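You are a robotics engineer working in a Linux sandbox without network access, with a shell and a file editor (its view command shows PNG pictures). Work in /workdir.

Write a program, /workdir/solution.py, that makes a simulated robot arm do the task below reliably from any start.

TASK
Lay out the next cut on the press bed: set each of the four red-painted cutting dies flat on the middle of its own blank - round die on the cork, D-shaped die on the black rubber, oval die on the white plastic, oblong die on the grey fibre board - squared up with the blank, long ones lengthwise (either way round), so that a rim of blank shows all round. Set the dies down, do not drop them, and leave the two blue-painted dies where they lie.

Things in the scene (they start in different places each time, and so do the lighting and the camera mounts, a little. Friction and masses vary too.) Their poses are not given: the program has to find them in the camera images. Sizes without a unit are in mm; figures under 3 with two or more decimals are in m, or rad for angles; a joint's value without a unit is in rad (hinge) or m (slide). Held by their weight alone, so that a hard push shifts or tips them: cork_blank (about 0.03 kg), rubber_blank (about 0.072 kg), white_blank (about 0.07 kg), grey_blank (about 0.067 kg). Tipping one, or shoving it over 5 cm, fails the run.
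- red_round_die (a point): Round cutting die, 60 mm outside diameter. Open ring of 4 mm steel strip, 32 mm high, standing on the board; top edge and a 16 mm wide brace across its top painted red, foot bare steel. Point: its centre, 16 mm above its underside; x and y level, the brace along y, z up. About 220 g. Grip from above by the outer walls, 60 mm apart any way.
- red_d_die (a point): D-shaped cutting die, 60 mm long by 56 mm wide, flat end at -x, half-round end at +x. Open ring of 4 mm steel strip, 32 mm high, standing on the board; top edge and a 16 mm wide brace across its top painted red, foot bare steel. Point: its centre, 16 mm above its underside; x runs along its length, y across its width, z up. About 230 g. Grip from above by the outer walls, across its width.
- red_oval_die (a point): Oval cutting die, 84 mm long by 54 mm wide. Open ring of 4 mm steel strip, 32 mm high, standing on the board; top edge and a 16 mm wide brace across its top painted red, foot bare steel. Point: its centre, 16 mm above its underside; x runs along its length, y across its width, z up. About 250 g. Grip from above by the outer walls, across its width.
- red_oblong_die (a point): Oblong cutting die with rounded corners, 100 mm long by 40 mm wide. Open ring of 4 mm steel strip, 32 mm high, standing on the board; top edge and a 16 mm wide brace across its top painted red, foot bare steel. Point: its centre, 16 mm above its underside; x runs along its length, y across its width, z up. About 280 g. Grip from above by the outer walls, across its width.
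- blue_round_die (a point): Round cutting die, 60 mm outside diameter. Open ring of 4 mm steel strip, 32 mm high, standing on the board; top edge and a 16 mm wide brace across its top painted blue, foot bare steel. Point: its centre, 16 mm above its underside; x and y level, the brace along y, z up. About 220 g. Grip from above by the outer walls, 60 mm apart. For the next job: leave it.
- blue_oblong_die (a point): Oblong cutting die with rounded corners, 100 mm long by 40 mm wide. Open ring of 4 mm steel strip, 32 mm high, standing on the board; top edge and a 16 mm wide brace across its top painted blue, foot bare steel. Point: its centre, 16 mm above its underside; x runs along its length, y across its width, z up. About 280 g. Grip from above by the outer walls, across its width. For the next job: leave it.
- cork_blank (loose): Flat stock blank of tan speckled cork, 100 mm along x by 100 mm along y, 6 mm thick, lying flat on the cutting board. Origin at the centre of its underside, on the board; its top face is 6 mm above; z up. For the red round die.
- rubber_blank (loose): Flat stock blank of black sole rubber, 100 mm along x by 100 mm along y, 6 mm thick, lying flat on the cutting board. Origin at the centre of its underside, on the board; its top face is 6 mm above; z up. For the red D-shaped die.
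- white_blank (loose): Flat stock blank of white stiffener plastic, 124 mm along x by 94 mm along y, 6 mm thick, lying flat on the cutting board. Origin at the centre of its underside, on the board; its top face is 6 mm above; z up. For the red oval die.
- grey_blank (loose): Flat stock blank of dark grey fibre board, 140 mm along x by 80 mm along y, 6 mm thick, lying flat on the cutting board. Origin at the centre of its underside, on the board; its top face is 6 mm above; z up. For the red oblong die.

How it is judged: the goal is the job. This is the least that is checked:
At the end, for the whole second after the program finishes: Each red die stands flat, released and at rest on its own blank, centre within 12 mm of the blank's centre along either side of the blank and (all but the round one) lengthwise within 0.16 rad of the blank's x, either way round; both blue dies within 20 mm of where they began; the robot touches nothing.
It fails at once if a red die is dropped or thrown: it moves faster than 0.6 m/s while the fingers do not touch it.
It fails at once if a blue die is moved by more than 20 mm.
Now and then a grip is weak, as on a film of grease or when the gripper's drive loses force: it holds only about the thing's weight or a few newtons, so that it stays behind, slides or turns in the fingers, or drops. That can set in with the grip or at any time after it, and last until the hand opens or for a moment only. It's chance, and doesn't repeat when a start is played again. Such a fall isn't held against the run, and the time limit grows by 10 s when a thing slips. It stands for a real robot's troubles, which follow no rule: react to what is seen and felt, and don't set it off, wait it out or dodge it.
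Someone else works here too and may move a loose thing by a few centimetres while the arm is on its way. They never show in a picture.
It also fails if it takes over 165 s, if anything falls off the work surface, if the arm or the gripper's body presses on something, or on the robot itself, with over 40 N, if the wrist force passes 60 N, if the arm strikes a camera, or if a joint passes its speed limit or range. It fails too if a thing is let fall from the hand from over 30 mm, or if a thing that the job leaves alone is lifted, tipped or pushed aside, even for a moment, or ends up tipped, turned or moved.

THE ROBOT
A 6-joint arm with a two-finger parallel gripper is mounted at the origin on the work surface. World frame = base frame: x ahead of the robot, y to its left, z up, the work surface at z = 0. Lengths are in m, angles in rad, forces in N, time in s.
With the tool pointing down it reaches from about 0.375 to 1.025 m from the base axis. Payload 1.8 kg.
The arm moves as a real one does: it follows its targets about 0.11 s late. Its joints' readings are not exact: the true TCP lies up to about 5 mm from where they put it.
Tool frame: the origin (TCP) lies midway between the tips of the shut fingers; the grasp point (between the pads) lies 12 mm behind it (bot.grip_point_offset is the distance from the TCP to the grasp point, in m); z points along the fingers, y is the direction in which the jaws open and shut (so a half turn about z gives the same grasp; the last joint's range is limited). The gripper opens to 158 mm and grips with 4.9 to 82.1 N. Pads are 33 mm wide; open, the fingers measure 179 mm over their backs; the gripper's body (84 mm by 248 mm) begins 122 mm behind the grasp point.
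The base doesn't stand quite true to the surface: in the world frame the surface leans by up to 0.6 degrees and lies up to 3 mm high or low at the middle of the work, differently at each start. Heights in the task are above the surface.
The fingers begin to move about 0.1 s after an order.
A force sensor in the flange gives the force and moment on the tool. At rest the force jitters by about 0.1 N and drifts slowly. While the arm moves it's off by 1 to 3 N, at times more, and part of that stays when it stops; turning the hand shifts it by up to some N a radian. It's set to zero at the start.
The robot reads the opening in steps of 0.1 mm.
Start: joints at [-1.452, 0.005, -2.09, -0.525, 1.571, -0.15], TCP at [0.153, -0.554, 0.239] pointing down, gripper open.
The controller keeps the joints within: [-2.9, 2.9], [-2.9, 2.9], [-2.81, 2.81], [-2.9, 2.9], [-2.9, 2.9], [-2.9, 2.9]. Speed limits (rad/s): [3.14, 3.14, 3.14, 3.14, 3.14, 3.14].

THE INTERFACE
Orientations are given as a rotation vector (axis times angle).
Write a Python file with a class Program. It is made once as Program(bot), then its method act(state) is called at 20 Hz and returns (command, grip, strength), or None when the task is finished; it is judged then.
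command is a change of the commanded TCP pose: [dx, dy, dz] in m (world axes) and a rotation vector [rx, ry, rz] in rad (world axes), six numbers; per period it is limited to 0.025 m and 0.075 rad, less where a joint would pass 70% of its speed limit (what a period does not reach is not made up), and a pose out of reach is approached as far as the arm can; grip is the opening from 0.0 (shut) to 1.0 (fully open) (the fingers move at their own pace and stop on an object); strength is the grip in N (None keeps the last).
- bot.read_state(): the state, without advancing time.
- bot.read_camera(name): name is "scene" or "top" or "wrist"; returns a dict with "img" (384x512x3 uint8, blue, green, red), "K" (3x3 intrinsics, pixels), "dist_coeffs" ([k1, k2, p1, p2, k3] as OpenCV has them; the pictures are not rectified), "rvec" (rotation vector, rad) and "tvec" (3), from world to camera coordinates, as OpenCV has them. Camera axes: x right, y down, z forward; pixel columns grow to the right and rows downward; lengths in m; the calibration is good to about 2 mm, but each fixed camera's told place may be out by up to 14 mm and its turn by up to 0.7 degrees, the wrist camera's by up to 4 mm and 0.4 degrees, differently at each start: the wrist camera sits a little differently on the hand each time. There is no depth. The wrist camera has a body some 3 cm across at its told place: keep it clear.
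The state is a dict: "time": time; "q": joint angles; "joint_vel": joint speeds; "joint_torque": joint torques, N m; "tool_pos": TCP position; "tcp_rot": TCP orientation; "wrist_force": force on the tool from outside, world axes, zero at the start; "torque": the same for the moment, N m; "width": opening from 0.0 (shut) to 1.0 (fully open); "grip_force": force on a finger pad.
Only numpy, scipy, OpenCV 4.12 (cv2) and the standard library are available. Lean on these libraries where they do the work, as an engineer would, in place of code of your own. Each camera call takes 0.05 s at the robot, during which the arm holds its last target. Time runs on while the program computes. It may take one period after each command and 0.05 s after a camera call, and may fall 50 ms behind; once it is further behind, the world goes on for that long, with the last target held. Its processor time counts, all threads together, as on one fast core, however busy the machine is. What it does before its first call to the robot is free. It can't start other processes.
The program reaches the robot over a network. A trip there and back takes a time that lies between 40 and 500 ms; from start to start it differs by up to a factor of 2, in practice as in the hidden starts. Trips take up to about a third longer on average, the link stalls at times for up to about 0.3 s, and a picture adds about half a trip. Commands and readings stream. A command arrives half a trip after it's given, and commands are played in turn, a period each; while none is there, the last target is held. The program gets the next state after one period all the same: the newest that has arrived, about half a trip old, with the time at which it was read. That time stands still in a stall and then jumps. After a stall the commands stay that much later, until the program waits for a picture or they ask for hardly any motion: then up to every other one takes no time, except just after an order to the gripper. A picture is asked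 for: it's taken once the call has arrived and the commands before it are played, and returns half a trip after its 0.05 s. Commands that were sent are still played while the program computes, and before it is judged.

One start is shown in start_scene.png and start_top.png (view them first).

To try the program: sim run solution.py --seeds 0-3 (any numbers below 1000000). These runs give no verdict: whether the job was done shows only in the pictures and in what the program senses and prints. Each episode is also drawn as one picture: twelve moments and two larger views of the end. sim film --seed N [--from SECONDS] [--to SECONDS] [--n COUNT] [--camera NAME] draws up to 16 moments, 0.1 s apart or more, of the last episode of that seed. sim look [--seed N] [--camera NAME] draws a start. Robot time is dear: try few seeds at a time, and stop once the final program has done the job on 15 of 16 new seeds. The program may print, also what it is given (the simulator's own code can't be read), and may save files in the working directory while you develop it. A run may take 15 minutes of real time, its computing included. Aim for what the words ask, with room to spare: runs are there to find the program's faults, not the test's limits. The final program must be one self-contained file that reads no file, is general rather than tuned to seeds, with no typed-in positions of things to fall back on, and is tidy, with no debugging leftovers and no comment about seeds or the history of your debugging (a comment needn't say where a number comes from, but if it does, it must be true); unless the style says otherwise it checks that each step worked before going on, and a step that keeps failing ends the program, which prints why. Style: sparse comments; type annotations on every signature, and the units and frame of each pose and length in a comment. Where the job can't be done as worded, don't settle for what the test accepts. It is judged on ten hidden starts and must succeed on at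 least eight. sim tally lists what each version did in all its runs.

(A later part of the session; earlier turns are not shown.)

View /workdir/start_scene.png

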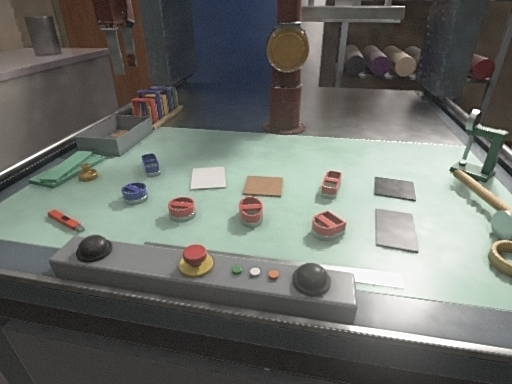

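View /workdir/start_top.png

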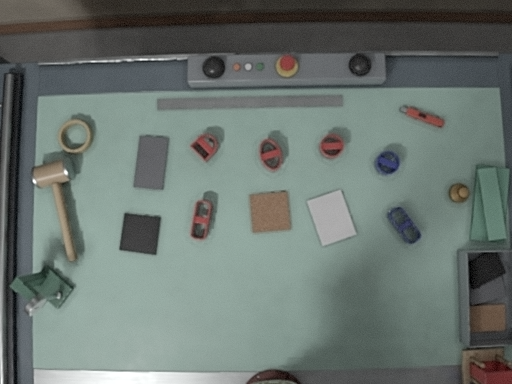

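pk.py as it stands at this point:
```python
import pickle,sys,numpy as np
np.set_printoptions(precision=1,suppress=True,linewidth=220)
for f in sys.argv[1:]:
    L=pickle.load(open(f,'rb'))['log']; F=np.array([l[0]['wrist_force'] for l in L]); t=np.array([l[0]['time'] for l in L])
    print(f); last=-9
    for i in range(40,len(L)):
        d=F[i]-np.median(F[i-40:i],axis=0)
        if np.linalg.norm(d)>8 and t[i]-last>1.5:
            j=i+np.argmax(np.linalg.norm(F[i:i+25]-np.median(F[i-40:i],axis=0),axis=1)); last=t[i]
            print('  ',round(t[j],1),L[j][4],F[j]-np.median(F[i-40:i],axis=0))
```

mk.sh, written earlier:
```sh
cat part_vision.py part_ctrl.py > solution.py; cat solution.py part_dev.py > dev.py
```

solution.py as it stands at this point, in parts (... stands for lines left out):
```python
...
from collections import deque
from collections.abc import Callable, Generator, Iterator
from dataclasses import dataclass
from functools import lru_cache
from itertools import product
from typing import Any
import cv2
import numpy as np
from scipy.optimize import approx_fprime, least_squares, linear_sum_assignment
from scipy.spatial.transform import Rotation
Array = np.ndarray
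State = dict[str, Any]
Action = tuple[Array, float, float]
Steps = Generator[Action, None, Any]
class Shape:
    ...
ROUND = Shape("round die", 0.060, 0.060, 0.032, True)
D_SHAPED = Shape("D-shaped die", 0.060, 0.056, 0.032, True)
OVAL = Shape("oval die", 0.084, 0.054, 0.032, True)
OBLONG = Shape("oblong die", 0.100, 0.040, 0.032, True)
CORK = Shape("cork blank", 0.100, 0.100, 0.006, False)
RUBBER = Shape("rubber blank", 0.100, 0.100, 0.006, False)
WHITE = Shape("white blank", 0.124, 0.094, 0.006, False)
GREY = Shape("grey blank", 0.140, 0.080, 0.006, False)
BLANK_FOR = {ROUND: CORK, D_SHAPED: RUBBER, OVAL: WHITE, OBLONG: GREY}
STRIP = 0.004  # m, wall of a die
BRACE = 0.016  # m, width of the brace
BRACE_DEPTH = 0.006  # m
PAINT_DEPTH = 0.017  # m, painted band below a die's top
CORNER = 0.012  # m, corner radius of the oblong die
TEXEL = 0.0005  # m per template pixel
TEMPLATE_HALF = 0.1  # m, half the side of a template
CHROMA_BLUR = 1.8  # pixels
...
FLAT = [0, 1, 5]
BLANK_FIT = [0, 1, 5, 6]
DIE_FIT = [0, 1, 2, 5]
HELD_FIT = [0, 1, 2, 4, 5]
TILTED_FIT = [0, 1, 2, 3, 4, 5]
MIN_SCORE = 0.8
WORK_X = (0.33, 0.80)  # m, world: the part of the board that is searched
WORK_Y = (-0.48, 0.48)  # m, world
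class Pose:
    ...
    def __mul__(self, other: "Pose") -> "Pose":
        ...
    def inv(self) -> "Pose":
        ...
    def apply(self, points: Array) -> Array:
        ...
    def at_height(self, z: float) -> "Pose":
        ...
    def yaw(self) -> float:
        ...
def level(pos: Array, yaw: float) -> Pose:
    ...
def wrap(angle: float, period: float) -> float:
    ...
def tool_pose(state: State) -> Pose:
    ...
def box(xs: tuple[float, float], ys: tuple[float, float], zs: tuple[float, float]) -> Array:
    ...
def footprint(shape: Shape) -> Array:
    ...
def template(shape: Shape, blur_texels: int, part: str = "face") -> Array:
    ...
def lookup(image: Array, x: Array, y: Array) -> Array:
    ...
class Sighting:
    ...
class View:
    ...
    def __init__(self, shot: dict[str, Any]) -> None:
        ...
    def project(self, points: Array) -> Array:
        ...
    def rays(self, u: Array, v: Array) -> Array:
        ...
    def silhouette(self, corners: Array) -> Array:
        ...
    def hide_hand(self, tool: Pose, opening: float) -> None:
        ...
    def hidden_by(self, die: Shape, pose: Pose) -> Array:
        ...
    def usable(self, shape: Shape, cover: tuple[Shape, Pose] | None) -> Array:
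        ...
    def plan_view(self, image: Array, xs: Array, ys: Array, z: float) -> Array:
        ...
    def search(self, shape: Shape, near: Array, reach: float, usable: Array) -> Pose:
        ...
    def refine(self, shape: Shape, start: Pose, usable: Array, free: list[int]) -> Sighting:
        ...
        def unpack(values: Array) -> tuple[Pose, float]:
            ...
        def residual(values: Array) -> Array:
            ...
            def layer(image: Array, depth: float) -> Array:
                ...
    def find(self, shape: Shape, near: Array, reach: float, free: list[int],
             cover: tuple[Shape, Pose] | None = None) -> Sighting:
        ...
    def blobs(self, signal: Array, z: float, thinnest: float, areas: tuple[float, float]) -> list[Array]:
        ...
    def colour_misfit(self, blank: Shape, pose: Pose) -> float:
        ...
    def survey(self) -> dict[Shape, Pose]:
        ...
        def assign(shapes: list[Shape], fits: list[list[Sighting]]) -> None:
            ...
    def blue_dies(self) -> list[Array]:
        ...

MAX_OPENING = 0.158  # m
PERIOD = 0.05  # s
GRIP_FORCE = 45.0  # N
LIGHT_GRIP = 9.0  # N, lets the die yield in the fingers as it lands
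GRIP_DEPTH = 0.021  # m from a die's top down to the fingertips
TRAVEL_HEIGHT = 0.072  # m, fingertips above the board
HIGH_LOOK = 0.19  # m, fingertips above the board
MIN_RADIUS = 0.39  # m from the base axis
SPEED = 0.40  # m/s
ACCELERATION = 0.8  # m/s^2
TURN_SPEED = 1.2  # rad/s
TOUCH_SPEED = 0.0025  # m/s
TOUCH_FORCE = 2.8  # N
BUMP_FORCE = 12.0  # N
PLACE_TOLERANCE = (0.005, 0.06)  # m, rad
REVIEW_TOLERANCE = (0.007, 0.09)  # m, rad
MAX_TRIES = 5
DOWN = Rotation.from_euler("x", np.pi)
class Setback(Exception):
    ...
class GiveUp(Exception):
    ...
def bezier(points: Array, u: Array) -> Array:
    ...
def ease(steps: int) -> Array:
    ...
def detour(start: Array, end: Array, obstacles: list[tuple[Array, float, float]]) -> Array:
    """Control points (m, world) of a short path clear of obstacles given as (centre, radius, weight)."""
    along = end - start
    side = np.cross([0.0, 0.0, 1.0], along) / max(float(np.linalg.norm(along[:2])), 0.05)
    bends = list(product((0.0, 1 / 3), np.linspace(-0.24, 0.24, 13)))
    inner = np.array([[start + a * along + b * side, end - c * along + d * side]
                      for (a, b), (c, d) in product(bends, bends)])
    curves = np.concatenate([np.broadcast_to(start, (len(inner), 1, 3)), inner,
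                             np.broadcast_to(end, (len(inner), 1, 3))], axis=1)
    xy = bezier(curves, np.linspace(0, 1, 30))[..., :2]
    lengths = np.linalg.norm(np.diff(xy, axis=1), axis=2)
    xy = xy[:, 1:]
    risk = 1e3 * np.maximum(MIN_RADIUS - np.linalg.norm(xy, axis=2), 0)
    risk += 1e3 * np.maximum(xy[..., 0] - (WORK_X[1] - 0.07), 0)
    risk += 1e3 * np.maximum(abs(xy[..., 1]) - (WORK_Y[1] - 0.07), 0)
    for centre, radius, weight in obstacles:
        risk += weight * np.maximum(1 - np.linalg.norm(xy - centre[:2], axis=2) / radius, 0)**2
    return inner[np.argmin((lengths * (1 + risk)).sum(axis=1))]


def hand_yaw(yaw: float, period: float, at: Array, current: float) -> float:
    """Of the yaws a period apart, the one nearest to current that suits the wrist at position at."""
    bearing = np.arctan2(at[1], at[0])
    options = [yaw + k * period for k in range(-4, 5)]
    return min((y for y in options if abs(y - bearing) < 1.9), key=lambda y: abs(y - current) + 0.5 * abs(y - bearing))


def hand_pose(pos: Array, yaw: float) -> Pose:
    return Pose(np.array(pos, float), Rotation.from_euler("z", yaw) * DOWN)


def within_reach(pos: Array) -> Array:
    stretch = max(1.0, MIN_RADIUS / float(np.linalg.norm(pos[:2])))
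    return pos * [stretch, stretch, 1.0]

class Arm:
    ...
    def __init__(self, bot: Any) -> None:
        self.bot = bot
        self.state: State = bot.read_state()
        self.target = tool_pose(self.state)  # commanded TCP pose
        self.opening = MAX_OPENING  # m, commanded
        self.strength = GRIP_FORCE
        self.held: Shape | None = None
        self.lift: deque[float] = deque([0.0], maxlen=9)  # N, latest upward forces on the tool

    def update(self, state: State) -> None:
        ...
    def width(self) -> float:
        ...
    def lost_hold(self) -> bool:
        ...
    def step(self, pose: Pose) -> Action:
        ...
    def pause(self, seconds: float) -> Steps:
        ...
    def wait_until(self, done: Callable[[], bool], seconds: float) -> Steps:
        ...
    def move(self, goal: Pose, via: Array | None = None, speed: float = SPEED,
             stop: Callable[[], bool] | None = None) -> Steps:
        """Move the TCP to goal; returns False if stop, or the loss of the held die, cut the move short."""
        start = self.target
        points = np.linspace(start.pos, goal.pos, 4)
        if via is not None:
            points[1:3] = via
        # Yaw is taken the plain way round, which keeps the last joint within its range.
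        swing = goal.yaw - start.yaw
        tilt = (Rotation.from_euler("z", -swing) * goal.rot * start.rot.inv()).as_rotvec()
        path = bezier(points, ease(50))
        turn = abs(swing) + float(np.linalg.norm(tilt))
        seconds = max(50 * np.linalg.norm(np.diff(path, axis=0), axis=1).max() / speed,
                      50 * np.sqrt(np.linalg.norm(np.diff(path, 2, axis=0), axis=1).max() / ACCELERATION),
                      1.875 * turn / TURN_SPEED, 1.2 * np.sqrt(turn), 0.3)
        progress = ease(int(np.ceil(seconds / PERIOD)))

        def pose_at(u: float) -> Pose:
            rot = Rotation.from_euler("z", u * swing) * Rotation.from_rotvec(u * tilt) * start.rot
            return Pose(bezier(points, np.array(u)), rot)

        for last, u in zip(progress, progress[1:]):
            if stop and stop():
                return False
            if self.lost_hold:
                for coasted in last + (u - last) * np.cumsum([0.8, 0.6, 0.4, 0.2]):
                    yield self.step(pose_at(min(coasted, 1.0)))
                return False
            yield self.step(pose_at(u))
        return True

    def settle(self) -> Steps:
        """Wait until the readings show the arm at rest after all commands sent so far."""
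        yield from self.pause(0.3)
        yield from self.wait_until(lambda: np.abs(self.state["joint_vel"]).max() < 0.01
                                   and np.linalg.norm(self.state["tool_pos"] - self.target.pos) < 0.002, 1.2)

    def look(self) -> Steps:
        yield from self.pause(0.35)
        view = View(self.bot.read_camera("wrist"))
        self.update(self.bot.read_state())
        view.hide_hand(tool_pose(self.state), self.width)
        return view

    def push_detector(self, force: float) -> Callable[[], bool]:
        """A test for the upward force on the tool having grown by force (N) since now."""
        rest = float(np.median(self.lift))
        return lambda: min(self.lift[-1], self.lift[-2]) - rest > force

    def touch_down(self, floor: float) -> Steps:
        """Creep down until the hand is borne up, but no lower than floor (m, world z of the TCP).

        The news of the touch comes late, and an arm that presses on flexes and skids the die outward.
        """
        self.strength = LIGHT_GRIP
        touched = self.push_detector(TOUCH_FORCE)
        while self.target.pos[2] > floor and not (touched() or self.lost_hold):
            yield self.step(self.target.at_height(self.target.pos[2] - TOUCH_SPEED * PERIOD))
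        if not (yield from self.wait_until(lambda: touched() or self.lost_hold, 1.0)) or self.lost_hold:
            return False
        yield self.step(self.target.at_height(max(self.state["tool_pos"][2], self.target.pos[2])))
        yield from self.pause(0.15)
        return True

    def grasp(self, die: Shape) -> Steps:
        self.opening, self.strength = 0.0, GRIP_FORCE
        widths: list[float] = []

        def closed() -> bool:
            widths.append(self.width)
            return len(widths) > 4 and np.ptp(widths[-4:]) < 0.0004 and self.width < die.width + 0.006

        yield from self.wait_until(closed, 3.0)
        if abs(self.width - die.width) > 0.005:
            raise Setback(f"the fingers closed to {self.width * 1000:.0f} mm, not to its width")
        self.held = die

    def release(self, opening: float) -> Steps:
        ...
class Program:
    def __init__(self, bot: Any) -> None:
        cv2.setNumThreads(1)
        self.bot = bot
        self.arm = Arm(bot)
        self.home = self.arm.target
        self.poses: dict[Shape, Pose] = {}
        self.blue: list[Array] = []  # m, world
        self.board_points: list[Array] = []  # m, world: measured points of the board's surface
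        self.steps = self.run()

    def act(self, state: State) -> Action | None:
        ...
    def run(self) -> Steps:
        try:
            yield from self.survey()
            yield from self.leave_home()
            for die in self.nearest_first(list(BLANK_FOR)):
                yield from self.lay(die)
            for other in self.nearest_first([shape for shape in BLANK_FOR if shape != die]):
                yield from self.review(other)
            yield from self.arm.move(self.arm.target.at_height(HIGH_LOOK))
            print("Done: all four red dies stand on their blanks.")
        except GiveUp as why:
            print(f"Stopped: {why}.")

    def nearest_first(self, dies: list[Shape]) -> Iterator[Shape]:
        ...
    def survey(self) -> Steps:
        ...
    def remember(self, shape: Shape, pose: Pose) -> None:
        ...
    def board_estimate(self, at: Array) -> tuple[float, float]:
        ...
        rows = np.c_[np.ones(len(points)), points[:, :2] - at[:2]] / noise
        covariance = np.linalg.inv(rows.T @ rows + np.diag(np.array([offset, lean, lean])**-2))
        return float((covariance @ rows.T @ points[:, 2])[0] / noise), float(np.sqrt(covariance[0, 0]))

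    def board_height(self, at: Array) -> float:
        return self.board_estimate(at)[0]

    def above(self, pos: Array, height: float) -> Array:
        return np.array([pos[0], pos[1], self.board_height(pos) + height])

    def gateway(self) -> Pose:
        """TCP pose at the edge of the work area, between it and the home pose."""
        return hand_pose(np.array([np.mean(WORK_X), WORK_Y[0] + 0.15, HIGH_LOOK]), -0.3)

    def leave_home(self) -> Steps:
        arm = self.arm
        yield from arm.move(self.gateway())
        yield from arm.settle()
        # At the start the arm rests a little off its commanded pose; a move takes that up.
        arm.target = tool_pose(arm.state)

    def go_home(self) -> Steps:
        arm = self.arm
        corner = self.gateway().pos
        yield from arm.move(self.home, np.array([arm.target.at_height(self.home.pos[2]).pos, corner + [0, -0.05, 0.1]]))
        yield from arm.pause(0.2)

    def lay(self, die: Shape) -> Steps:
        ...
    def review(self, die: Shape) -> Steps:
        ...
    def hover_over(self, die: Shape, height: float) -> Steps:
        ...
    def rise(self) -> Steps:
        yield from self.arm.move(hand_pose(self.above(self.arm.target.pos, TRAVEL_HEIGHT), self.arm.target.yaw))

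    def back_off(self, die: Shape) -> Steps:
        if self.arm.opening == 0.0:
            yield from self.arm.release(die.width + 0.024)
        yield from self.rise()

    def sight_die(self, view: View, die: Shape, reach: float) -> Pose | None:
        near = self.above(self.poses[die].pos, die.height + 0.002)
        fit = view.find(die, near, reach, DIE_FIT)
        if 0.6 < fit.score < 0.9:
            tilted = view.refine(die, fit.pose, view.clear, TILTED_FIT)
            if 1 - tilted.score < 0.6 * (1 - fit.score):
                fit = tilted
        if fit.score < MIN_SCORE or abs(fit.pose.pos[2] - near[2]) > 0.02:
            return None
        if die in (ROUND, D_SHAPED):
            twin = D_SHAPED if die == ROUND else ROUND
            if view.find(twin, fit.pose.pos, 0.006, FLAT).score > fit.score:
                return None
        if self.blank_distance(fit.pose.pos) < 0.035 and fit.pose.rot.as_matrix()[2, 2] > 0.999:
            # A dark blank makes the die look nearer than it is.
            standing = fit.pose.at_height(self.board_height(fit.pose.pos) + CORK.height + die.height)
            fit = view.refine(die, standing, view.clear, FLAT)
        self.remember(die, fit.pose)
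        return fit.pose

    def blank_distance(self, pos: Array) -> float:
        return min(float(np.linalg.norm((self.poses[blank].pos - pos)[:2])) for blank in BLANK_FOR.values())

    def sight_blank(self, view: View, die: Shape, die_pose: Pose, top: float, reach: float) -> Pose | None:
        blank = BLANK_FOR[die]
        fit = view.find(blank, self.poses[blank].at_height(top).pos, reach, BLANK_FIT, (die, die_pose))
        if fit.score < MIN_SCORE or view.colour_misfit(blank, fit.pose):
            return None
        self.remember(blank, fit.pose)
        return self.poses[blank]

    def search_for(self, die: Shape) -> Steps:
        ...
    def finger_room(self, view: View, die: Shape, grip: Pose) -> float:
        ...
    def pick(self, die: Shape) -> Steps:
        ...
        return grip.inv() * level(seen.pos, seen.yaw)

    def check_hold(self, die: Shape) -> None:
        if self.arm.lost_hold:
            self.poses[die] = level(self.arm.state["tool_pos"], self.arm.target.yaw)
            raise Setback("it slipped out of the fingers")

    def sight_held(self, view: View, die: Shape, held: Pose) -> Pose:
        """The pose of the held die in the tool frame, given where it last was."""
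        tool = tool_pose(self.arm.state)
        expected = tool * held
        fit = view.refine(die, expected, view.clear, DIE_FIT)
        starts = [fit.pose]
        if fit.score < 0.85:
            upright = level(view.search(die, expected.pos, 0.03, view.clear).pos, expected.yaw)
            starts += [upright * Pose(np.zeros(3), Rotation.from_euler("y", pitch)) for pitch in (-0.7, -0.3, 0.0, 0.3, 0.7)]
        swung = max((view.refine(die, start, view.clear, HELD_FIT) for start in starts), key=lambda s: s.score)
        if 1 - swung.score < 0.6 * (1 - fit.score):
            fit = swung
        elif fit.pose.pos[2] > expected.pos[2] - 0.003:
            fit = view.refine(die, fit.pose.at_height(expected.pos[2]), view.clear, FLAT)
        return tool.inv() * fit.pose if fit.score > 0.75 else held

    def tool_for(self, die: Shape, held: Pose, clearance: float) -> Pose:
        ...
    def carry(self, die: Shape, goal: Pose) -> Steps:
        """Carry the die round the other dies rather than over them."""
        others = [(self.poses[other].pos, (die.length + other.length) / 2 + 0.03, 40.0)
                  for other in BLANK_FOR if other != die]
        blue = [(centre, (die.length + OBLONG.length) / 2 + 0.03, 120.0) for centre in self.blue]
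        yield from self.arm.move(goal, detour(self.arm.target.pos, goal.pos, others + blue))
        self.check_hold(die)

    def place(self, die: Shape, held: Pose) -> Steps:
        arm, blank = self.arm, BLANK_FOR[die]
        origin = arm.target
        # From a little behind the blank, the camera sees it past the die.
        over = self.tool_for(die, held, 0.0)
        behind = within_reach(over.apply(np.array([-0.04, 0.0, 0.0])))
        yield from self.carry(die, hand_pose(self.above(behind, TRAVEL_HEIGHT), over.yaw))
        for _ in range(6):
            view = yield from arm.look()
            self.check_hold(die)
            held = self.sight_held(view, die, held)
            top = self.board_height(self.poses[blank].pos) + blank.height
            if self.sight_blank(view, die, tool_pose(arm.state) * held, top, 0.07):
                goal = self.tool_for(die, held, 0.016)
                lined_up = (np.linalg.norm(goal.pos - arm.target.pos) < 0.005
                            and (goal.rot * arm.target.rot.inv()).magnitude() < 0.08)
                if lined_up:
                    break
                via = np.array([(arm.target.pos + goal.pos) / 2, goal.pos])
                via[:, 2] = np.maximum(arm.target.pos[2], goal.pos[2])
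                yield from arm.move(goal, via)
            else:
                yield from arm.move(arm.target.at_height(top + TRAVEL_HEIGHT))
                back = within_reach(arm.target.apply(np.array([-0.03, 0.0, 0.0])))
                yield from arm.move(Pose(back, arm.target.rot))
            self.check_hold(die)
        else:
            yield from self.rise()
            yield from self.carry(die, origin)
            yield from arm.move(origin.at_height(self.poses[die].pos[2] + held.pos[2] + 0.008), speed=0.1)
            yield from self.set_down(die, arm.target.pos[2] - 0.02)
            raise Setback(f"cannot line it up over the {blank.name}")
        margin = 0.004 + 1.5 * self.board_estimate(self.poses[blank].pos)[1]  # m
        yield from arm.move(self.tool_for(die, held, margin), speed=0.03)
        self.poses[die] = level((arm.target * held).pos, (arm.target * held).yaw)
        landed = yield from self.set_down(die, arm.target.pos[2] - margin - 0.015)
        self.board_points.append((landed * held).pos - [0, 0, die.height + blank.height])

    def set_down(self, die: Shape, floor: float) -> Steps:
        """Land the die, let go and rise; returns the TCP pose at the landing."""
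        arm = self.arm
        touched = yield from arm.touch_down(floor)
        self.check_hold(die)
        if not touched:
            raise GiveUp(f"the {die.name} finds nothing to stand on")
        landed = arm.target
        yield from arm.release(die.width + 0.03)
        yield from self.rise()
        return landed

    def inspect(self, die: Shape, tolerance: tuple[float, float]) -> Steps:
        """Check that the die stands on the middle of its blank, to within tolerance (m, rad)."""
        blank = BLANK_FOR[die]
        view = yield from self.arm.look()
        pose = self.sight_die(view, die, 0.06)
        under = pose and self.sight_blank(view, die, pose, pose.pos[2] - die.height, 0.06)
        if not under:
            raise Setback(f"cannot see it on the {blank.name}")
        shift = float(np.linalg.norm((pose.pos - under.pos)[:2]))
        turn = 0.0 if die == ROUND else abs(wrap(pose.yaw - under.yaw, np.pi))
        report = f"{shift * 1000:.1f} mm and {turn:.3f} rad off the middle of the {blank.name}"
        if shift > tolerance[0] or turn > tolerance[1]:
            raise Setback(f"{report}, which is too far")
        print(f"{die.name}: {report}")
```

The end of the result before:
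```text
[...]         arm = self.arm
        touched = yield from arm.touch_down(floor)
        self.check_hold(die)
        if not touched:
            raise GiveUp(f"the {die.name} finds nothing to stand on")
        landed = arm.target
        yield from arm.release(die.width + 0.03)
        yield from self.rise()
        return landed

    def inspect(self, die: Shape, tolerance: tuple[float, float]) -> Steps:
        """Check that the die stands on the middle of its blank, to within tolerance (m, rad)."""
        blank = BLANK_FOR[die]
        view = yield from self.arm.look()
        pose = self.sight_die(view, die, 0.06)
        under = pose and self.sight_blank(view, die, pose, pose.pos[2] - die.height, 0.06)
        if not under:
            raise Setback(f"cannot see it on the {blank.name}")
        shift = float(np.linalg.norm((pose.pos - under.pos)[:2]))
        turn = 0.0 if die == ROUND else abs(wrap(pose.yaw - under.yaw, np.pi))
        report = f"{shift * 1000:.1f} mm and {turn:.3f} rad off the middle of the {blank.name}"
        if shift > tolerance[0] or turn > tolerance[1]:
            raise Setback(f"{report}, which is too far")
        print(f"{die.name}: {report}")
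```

```bash
cd /workdir; python3 - <<'E'
def sub(s,a,b):
    assert s.count(a)==1,(s.count(a),a); return s.replace(a,b)
s=open('part_ctrl.py').read()
s=sub(s,"np.maximum(MIN_RADIUS - np.linalg","np.maximum(MIN_RADIUS + 0.02 - np.linalg")
a=s.index("    def settle("); b=s.index("    def push_detector(")
s=s[:a]+'''    def resync(self) -> None:
        """Adopt the measured pose if the arm has come to rest away from the commanded one."""
        tool = tool_pose(self.state)
        if np.abs(self.state["joint_vel"]).max() < 0.02 and np.linalg.norm(tool.pos - self.target.pos) > 0.005:
            self.target = tool

    def look(self) -> Steps:
        yield from self.pause(0.35)
        view = View(self.bot.read_camera("wrist"))
        self.update(self.bot.read_state())
        view.hide_hand(tool_pose(self.state), self.width)
        return view

'''+s[b:]
s=sub(s,'''    def resync(self) -> None:
        """Adopt the measured pose if the arm has come to rest away from the commanded one."""
        tool = tool_pose(self.state)
        if np.abs(self.state["joint_vel"]).max() < 0.02 and np.linalg.norm(tool.pos - self.target.pos) > 0.005:
            self.target = tool
''','''    def resync(self) -> Steps:
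        """Let the arm come to rest, then take its measured pose for the commanded one."""
        rest_time = self.state["time"] + 1.4
        yield from self.wait_until(lambda: self.state["time"] > rest_time, 3.0)
        self.target = tool_pose(self.state)
''')
s=sub(s,'''        view.hide_hand(tool_pose(self.state), self.width)
        return view''','''        view.hide_hand(tool_pose(self.state), self.width)
        if np.linalg.norm(self.state["tool_pos"] - self.target.pos) > 0.008:
            yield from self.resync()
        return view''')
s=sub(s,"""        arm = self.arm
        yield from arm.move(self.gateway())
        yield from arm.settle()
        # At the start the arm rests a little off its commanded pose; a move takes that up.
        arm.target = tool_pose(arm.state)
""","""        yield from self.arm.move(self.gateway())
        # At the start the arm rests a little off its commanded pose; a move takes that up.
        yield from self.arm.resync()
""")
a=s.index("        widths: list[float]"); b=s.index("        self.held = die")
s=s[:a]+'''        firm = yield from self.wait_until(
            lambda: self.width < die.width + 0.004 and self.state["grip_force"] > 0.8 * GRIP_FORCE, 2.0)
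        yield from self.pause(0.1)
        if abs(self.width - die.width) > 0.005:
            raise Setback(f"the fingers closed to {self.width * 1000:.0f} mm, not to its width")
        if not firm:
            raise Setback(f"the grip is only {self.state['grip_force']:.0f} N")
'''+s[b:]
s=sub(s,"        self.strength = LIGHT_GRIP\n        touched =","        touched =")
s=sub(s,'''held: Pose) -> Pose:
        """The pose of the held die in the tool frame, given where it last was."""''','''held: Pose) -> Pose | None:
        """The pose of the held die in the tool frame, given where it last was in that frame."""''')
s=sub(s,"if fit.score > 0.75 else held","if fit.score > 0.75 else None")
s=sub(s,"""            starts += [upright * Pose(np.zeros(3), Rotation.from_euler("y", pitch)) for pitch in (-0.7, -0.3, 0.0, 0.3, 0.7)]
""","""            starts += [upright * Pose(np.zeros(3), Rotation.from_euler("y", pitch))
                       for pitch in (-0.7, -0.3, 0.0, 0.3, 0.7)]
""")
a=s.index("    def place("); b=s.index("    def inspect(")
s=s[:a]+'''    def place(self, die: Shape, held: Pose) -> Steps:
        """Carry the die, whose pose in the tool frame is held, to its blank and set it down."""
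        arm, blank = self.arm, BLANK_FOR[die]
        origin = arm.target
        # From a little behind the blank, the camera sees it past the die.
        over = self.tool_for(die, held, 0.0)
        behind = within_reach(over.apply(np.array([-0.04, 0.0, 0.0])))
        yield from self.carry(die, hand_pose(self.above(behind, TRAVEL_HEIGHT), over.yaw))
        for _ in range(6):
            view = yield from arm.look()
            self.check_hold(die)
            seen = self.sight_held(view, die, held)
            held = seen or held
            slack = 0.0 if seen else 0.015  # m by which the die may have slid down unseen
            top = self.board_height(self.poses[blank].pos) + blank.height
            if self.sight_blank(view, die, tool_pose(arm.state) * held, top, 0.07):
                goal = self.tool_for(die, held, HOVER + slack)
                shift = goal.pos - arm.target.pos
                if (np.linalg.norm(shift[:2]) < 0.005 and abs(shift[2]) < 0.02
                        and (goal.rot * arm.target.rot.inv()).magnitude() < 0.08):
                    break
                via = np.array([(arm.target.pos + goal.pos) / 2, goal.pos])
                via[:, 2] = max(arm.target.pos[2], goal.pos[2])
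                yield from arm.move(goal, via)
            else:
                yield from self.rise()
                yield from arm.move(Pose(within_reach(arm.target.apply(np.array([-0.03, 0.0, 0.0]))), arm.target.rot))
            self.check_hold(die)
        else:
            yield from self.rise()
            yield from self.carry(die, origin)
            yield from self.set_down(die, origin.at_height(self.poses[die].pos[2] + held.pos[2] + 0.008 + slack))
            raise Setback(f"cannot line it up over the {blank.name}")
        board, error = self.board_estimate(self.poses[blank].pos)
        margin = 0.004 + 1.5 * error  # m
        self.poses[die] = level((goal * held).pos, (goal * held).yaw)
        landed = yield from self.set_down(die, self.tool_for(die, held, margin + slack))
        point = (landed * held).pos - [0, 0, die.height + blank.height]
        if abs(point[2] - board) < margin + 0.002:
            self.board_points.append(point)

    def set_down(self, die: Shape, start: Pose) -> Steps:
        """Land the die from the TCP pose start, let go and rise; returns the TCP pose at the landing."""
        arm = self.arm
        arm.strength = LIGHT_GRIP
        yield from arm.move(start, speed=0.03)
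        touched = yield from arm.touch_down(self.board_height(start.pos) - 0.006)
        self.check_hold(die)
        if not touched:
            raise GiveUp(f"the {die.name} finds nothing to stand on")
        landed = arm.target
        yield from arm.release(die.width + 0.03)
        yield from self.rise()
        return landed

'''+s[b:]
s=sub(s,"HIGH_LOOK = 0.19","HOVER = 0.016  # m between die and blank for the last look\nHIGH_LOOK = 0.19")
s=sub(s,"""        arm = self.arm
        corner = self.gateway().pos
        yield from arm.move(self.home, np.array([arm.target.at_height(self.home.pos[2]).pos, corner + [0, -0.05, 0.1]]))
        yield from arm.pause(0.2)
""","""        yield from self.arm.move(self.gateway())
        yield from self.arm.move(self.home)
        yield from self.arm.pause(0.2)
""")
s=sub(s,"""    return min((y for y in options if abs(y - bearing) < 1.9), key=lambda y: abs(y - current) + 0.5 * abs(y - bearing))""","""    return min((y for y in options if abs(y - bearing) < 1.9),
               key=lambda y: abs(y - current) + 0.5 * abs(y - bearing))""")
s=sub(s,"self.strength = GRIP_FORCE\n        self.held:","self.strength = GRIP_FORCE  # N\n        self.held:")
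s=sub(s,"        self.home = self.arm.target\n        self.poses: dict[Shape, Pose] = {}\n","        self.home = self.arm.target  # TCP pose, world, out of the overhead camera's way\n        self.poses: dict[Shape, Pose] = {}  # world, as last seen\n")
s=sub(s,"# commanded TCP pose","# commanded TCP pose, world")
s=sub(s,"""    def above(self, pos: Array, height: float) -> Array:
""",'''    def above(self, pos: Array, height: float) -> Array:
        """The point (m, world) that lies height (m) over the board at pos (m, world)."""
''')
s=sub(s,"""reach: float) -> Pose | None:
        near =""",'''reach: float) -> Pose | None:
        """The die's world pose, if it shows within reach (m) of where it last was."""
        near =''')
s=sub(s,"""reach: float) -> Pose | None:
        blank =""",'''reach: float) -> Pose | None:
        """World pose of the die's blank, sought at world z top (m) within reach (m) of where it last was."""
        blank =''')
s=sub(s,"""    def blank_distance(self, pos: Array) -> float:
""",'''    def blank_distance(self, pos: Array) -> float:
        """Level distance (m) from pos (m, world) to the nearest blank's centre."""
''')
s=sub(s,"""def hand_pose(pos: Array, yaw: float) -> Pose:
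""",'''def hand_pose(pos: Array, yaw: float) -> Pose:
    """TCP pose pointing straight down at pos (m, world), the camera's side turned to yaw (rad)."""
''')
s=sub(s,'''"""Move the TCP to goal; returns False if stop, or the loss of the held die, cut the move short."""''','''"""Move the TCP to goal (world), bending toward the two points via (m, world).

        The move ends early when stop holds or the held die is lost.
        """''')
s=sub(s,"""            if stop and stop():
                return False""","""            if stop and stop():
                return""")
s=sub(s,"""1.0)))
                return False
            yield self.step(pose_at(u))
        return True
""","""1.0)))
                return
            yield self.step(pose_at(u))
""")
s=sub(s,"            for die in self.nearest_first(list(BLANK_FOR)):\n                yield from self.lay(die)\n            for other in self.nearest_first([shape for shape in BLANK_FOR if shape != die]):\n                yield from self.review(other)\n",
"            laid = []\n            for die in self.nearest_first(list(BLANK_FOR)):\n                yield from self.lay(die)\n                laid.append(die)\n            for die in self.nearest_first(laid[:-1]):\n                yield from self.review(die)\n")
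open('part_ctrl.py','w').write(s)
E
cat > part_fault.py <<'E'


_Q=Program
class Program(_Q):
    """Test wrapper: loosens the hand behind the program's back."""
    def __init__(s,bot):
        super().__init__(bot); s.n=0; s.ph=''; s.k=0; s.left=0
    def act(s,st):
        a=super().act(st)
        if a is None: return a
        ph=_REC['log'][-1][4]
        if ph!=s.ph:
            s.k=0
            if 'grasp' in ph and 'grasp' not in s.ph: s.n+=1
        s.ph=ph; s.k+=1
        for n,name,k,dur,extra in PLAN:
            if n==s.n and ph.endswith(name) and s.k==k and s.arm.held:
                s.left=dur; s.w=(s.arm.held.width+extra)/MAX_OPENING; print('INJECT',n,name,round(st['time'],1))
        if s.left>0:
            s.left-=1; return a[0],s.w,a[2]
        return a
E
sh mk.sh
(cat dev.py part_fault.py; echo "PLAN=[(1,'pick/rise/move',1,12,.002),(3,'carry/move',22,6,.003),(5,'place/move',22,4,.001)]") > f1.py
sim run f1.py --seeds 11-12 | tee o.txt; python3 pk.py $(grep -o 'd/r.*pkl' o.txt)
```

```text
seed 11: ran (60.85 s, 2.86 s of it while the program computed)
  peaks (forces smoothed over 0.04 s; joint_speed as a share of its limit): {'wrist_N': 7.97, 'joint_speed': 0.37}
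  printed:
    INJECT 1 pick/rise/move 10.6
    round die: it slipped out of the fingers
    round die: 2.3 mm and 0.000 rad off the middle of the cork blank
    INJECT 3 carry/move 38.8
    oblong die: it slipped out of the fingers
    oblong die: there is no room for the fingers beside it
    oblong die: there is no room for the fingers beside it
    oblong die: there is no room for the fingers beside it
    oblong die: there is no room for the fingers beside it
    Stopped: the oblong die is not in place after 5 tries.
    d/r217842734.pkl
seed 12: ran (110.54 s, 3.52 s of it while the program computed)
  peaks (forces smoothed over 0.04 s; joint_speed as a share of its limit): {'wrist_N': 11.66, 'joint_speed': 0.47}
  printed:
    INJECT 1 pick/rise/move 10.6
    D-shaped die: it slipped out of the fingers
    D-shaped die: 1.5 mm and 0.003 rad off the middle of the rubber blank
    INJECT 3 carry/move 41.0
    oblong die: it slipped out of the fingers
    oblong die: 0.9 mm and 0.008 rad off the middle of the grey blank
    oval die: 0.7 mm and 0.001 rad off the middle of the white blank
    round die: 2.1 mm and 0.000 rad off the middle of the cork blank
    oblong die: 1.0 mm and 0.011 rad off the middle of the grey blank
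    oval die: 0.6 mm and 0.004 rad off the middle of the white blank
    D-shaped die: 1.6 mm and 0.005 rad off the middle of the rubber blank
    Done: all four red dies stand on their blanks.
    d/r217967228.pkl
seed 11 drawn, picture: /workdir/pics/film_16_11.png
seed 12 drawn, picture: /workdir/pics/film_16_12.png
2 run
d/r217842734.pkl
   10.5 lay/pick/grasp/wait_until [ 6.5  5.7 -2. ]
   29.8 lay/place/set_down/release/wait_until [-3.  -0.5 10.8]
   36.9 lay/pick/grasp/wait_until [-4.4  2.1  9.2]
   53.9 lay/pick/hover_over/move [-0.1  8.7 -1.6]
d/r217967228.pkl
   32.0 lay/place/set_down/release/wait_until [-5.6 -3.4 14.7]
   100.3 lay/place/set_down/release/wait_until [-4.3 -0.2 14. ]
```

```bash
cd /workdir; python3 an.py pics d/r217842734.pkl 33 62 | cut -c1-130
```

View /workdir/m.png

```text
8 wrist 33.5 [0.6232 0.1853 0.0633] err [-0.3 -0.4 -0.4]
      oblong die [0.6316 0.1898 0.0218] [ 0.     0.    -0.861] 0.979 tool [ 0.0021 -0.0093  0.0415]
9 wrist 34.7 [0.6316 0.1896 0.0414] err [-0.  -0.2 -0.3]
      oblong die [0.6319 0.1894 0.0231] [ 0.     0.    -0.862] 0.972 tool [ 0.0003 -0.0001  0.0183]
10 wrist 41.9 [ 0.5653 -0.1215  0.0638] err [-0.1 -0.2 -0. ]
      oblong die [ 0.4952 -0.1483  0.0268] [ 0.    0.   -0.33] 0.618 tool [-0.0557  0.0503  0.0371]
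      oblong die [ 0.5065 -0.1488  0.052 ] [ 0.028 -0.226 -0.306] 0.642 tool [-0.045   0.0467  0.0118]
11 wrist 43.6 [ 0.5652 -0.1215  0.1822] err [-0.2 -0.2  0.3]
      oblong die [ 0.4203 -0.1522 -0.0506] [0.    0.    0.508] 0.477 tool [-0.1243  0.0808  0.2327]
12 top 47.7 [ 0.1523 -0.5474  0.2295] err [ 0.2  0.1 -0.1]
      round die [0.6075 0.3111 0.032 ] [0.    0.    0.102] 0.948 tool 
      D-shaped die [0.6083 0.3107 0.032 ] [0.    0.    0.094] 0.992 tool 
      round die [0.4676 0.1605 0.032 ] [ 0.     0.    -0.081] 0.983 tool 
      D-shaped die [0.467  0.1605 0.032 ] [0.    0.    3.069] 0.944 tool 
      oblong die [0.5454 0.0404 0.032 ] [ 0.     0.    -0.603] 0.923 tool 
      oval die [ 0.4499 -0.1531  0.032 ] [0.    0.    0.518] 0.976 tool 
      white blank [0.4391 0.3379 0.006 ] [0.    0.    0.349] 0.997 tool 
      cork blank [0.4643 0.1597 0.006 ] [ 0.    0.   -0.08] 0.98 tool 
      rubber blank [0.4643 0.1597 0.006 ] [ 0.    0.   -0.08] 0.98 tool 
      grey blank [ 0.6328 -0.166   0.006 ] [ 0.     0.    -0.335] 0.996 tool 
      cork blank [ 0.6196 -0.3352  0.006 ] [ 0.     0.    -0.212] 0.985 tool 
      rubber blank [ 0.6196 -0.3352  0.006 ] [ 0.     0.    -0.212] 0.985 tool 
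13 wrist 55.1 [0.5456 0.0398 0.0639] err [ 0.3 -0.6  0.4]
      oblong die [0.5525 0.0434 0.0233] [ 0.    0.   -0.62] 0.971 tool [ 0.0035 -0.0069  0.0406]
14 wrist 56.4 [0.5523 0.0432 0.0634] err [-0.2 -0.2 -0.2]
      oblong die [0.552  0.0437 0.0221] [ 0.     0.    -0.621] 0.961 tool [-0.0005 -0.0002  0.0413]
15 wrist 57.7 [0.5523 0.0434 0.0634] err [ 0.3 -0.4 -0.1]
      oblong die [0.5519 0.0437 0.0221] [ 0.     0.    -0.621] 0.963 tool [-0.0005 -0.0001  0.0413]
16 wrist 59.0 [0.5518 0.0439 0.0635] err [-0.2  0.2 -0. ]
      oblong die [0.552  0.0437 0.0222] [ 0.     0.    -0.622] 0.965 tool [0.0003 0.0001 0.0412]
```

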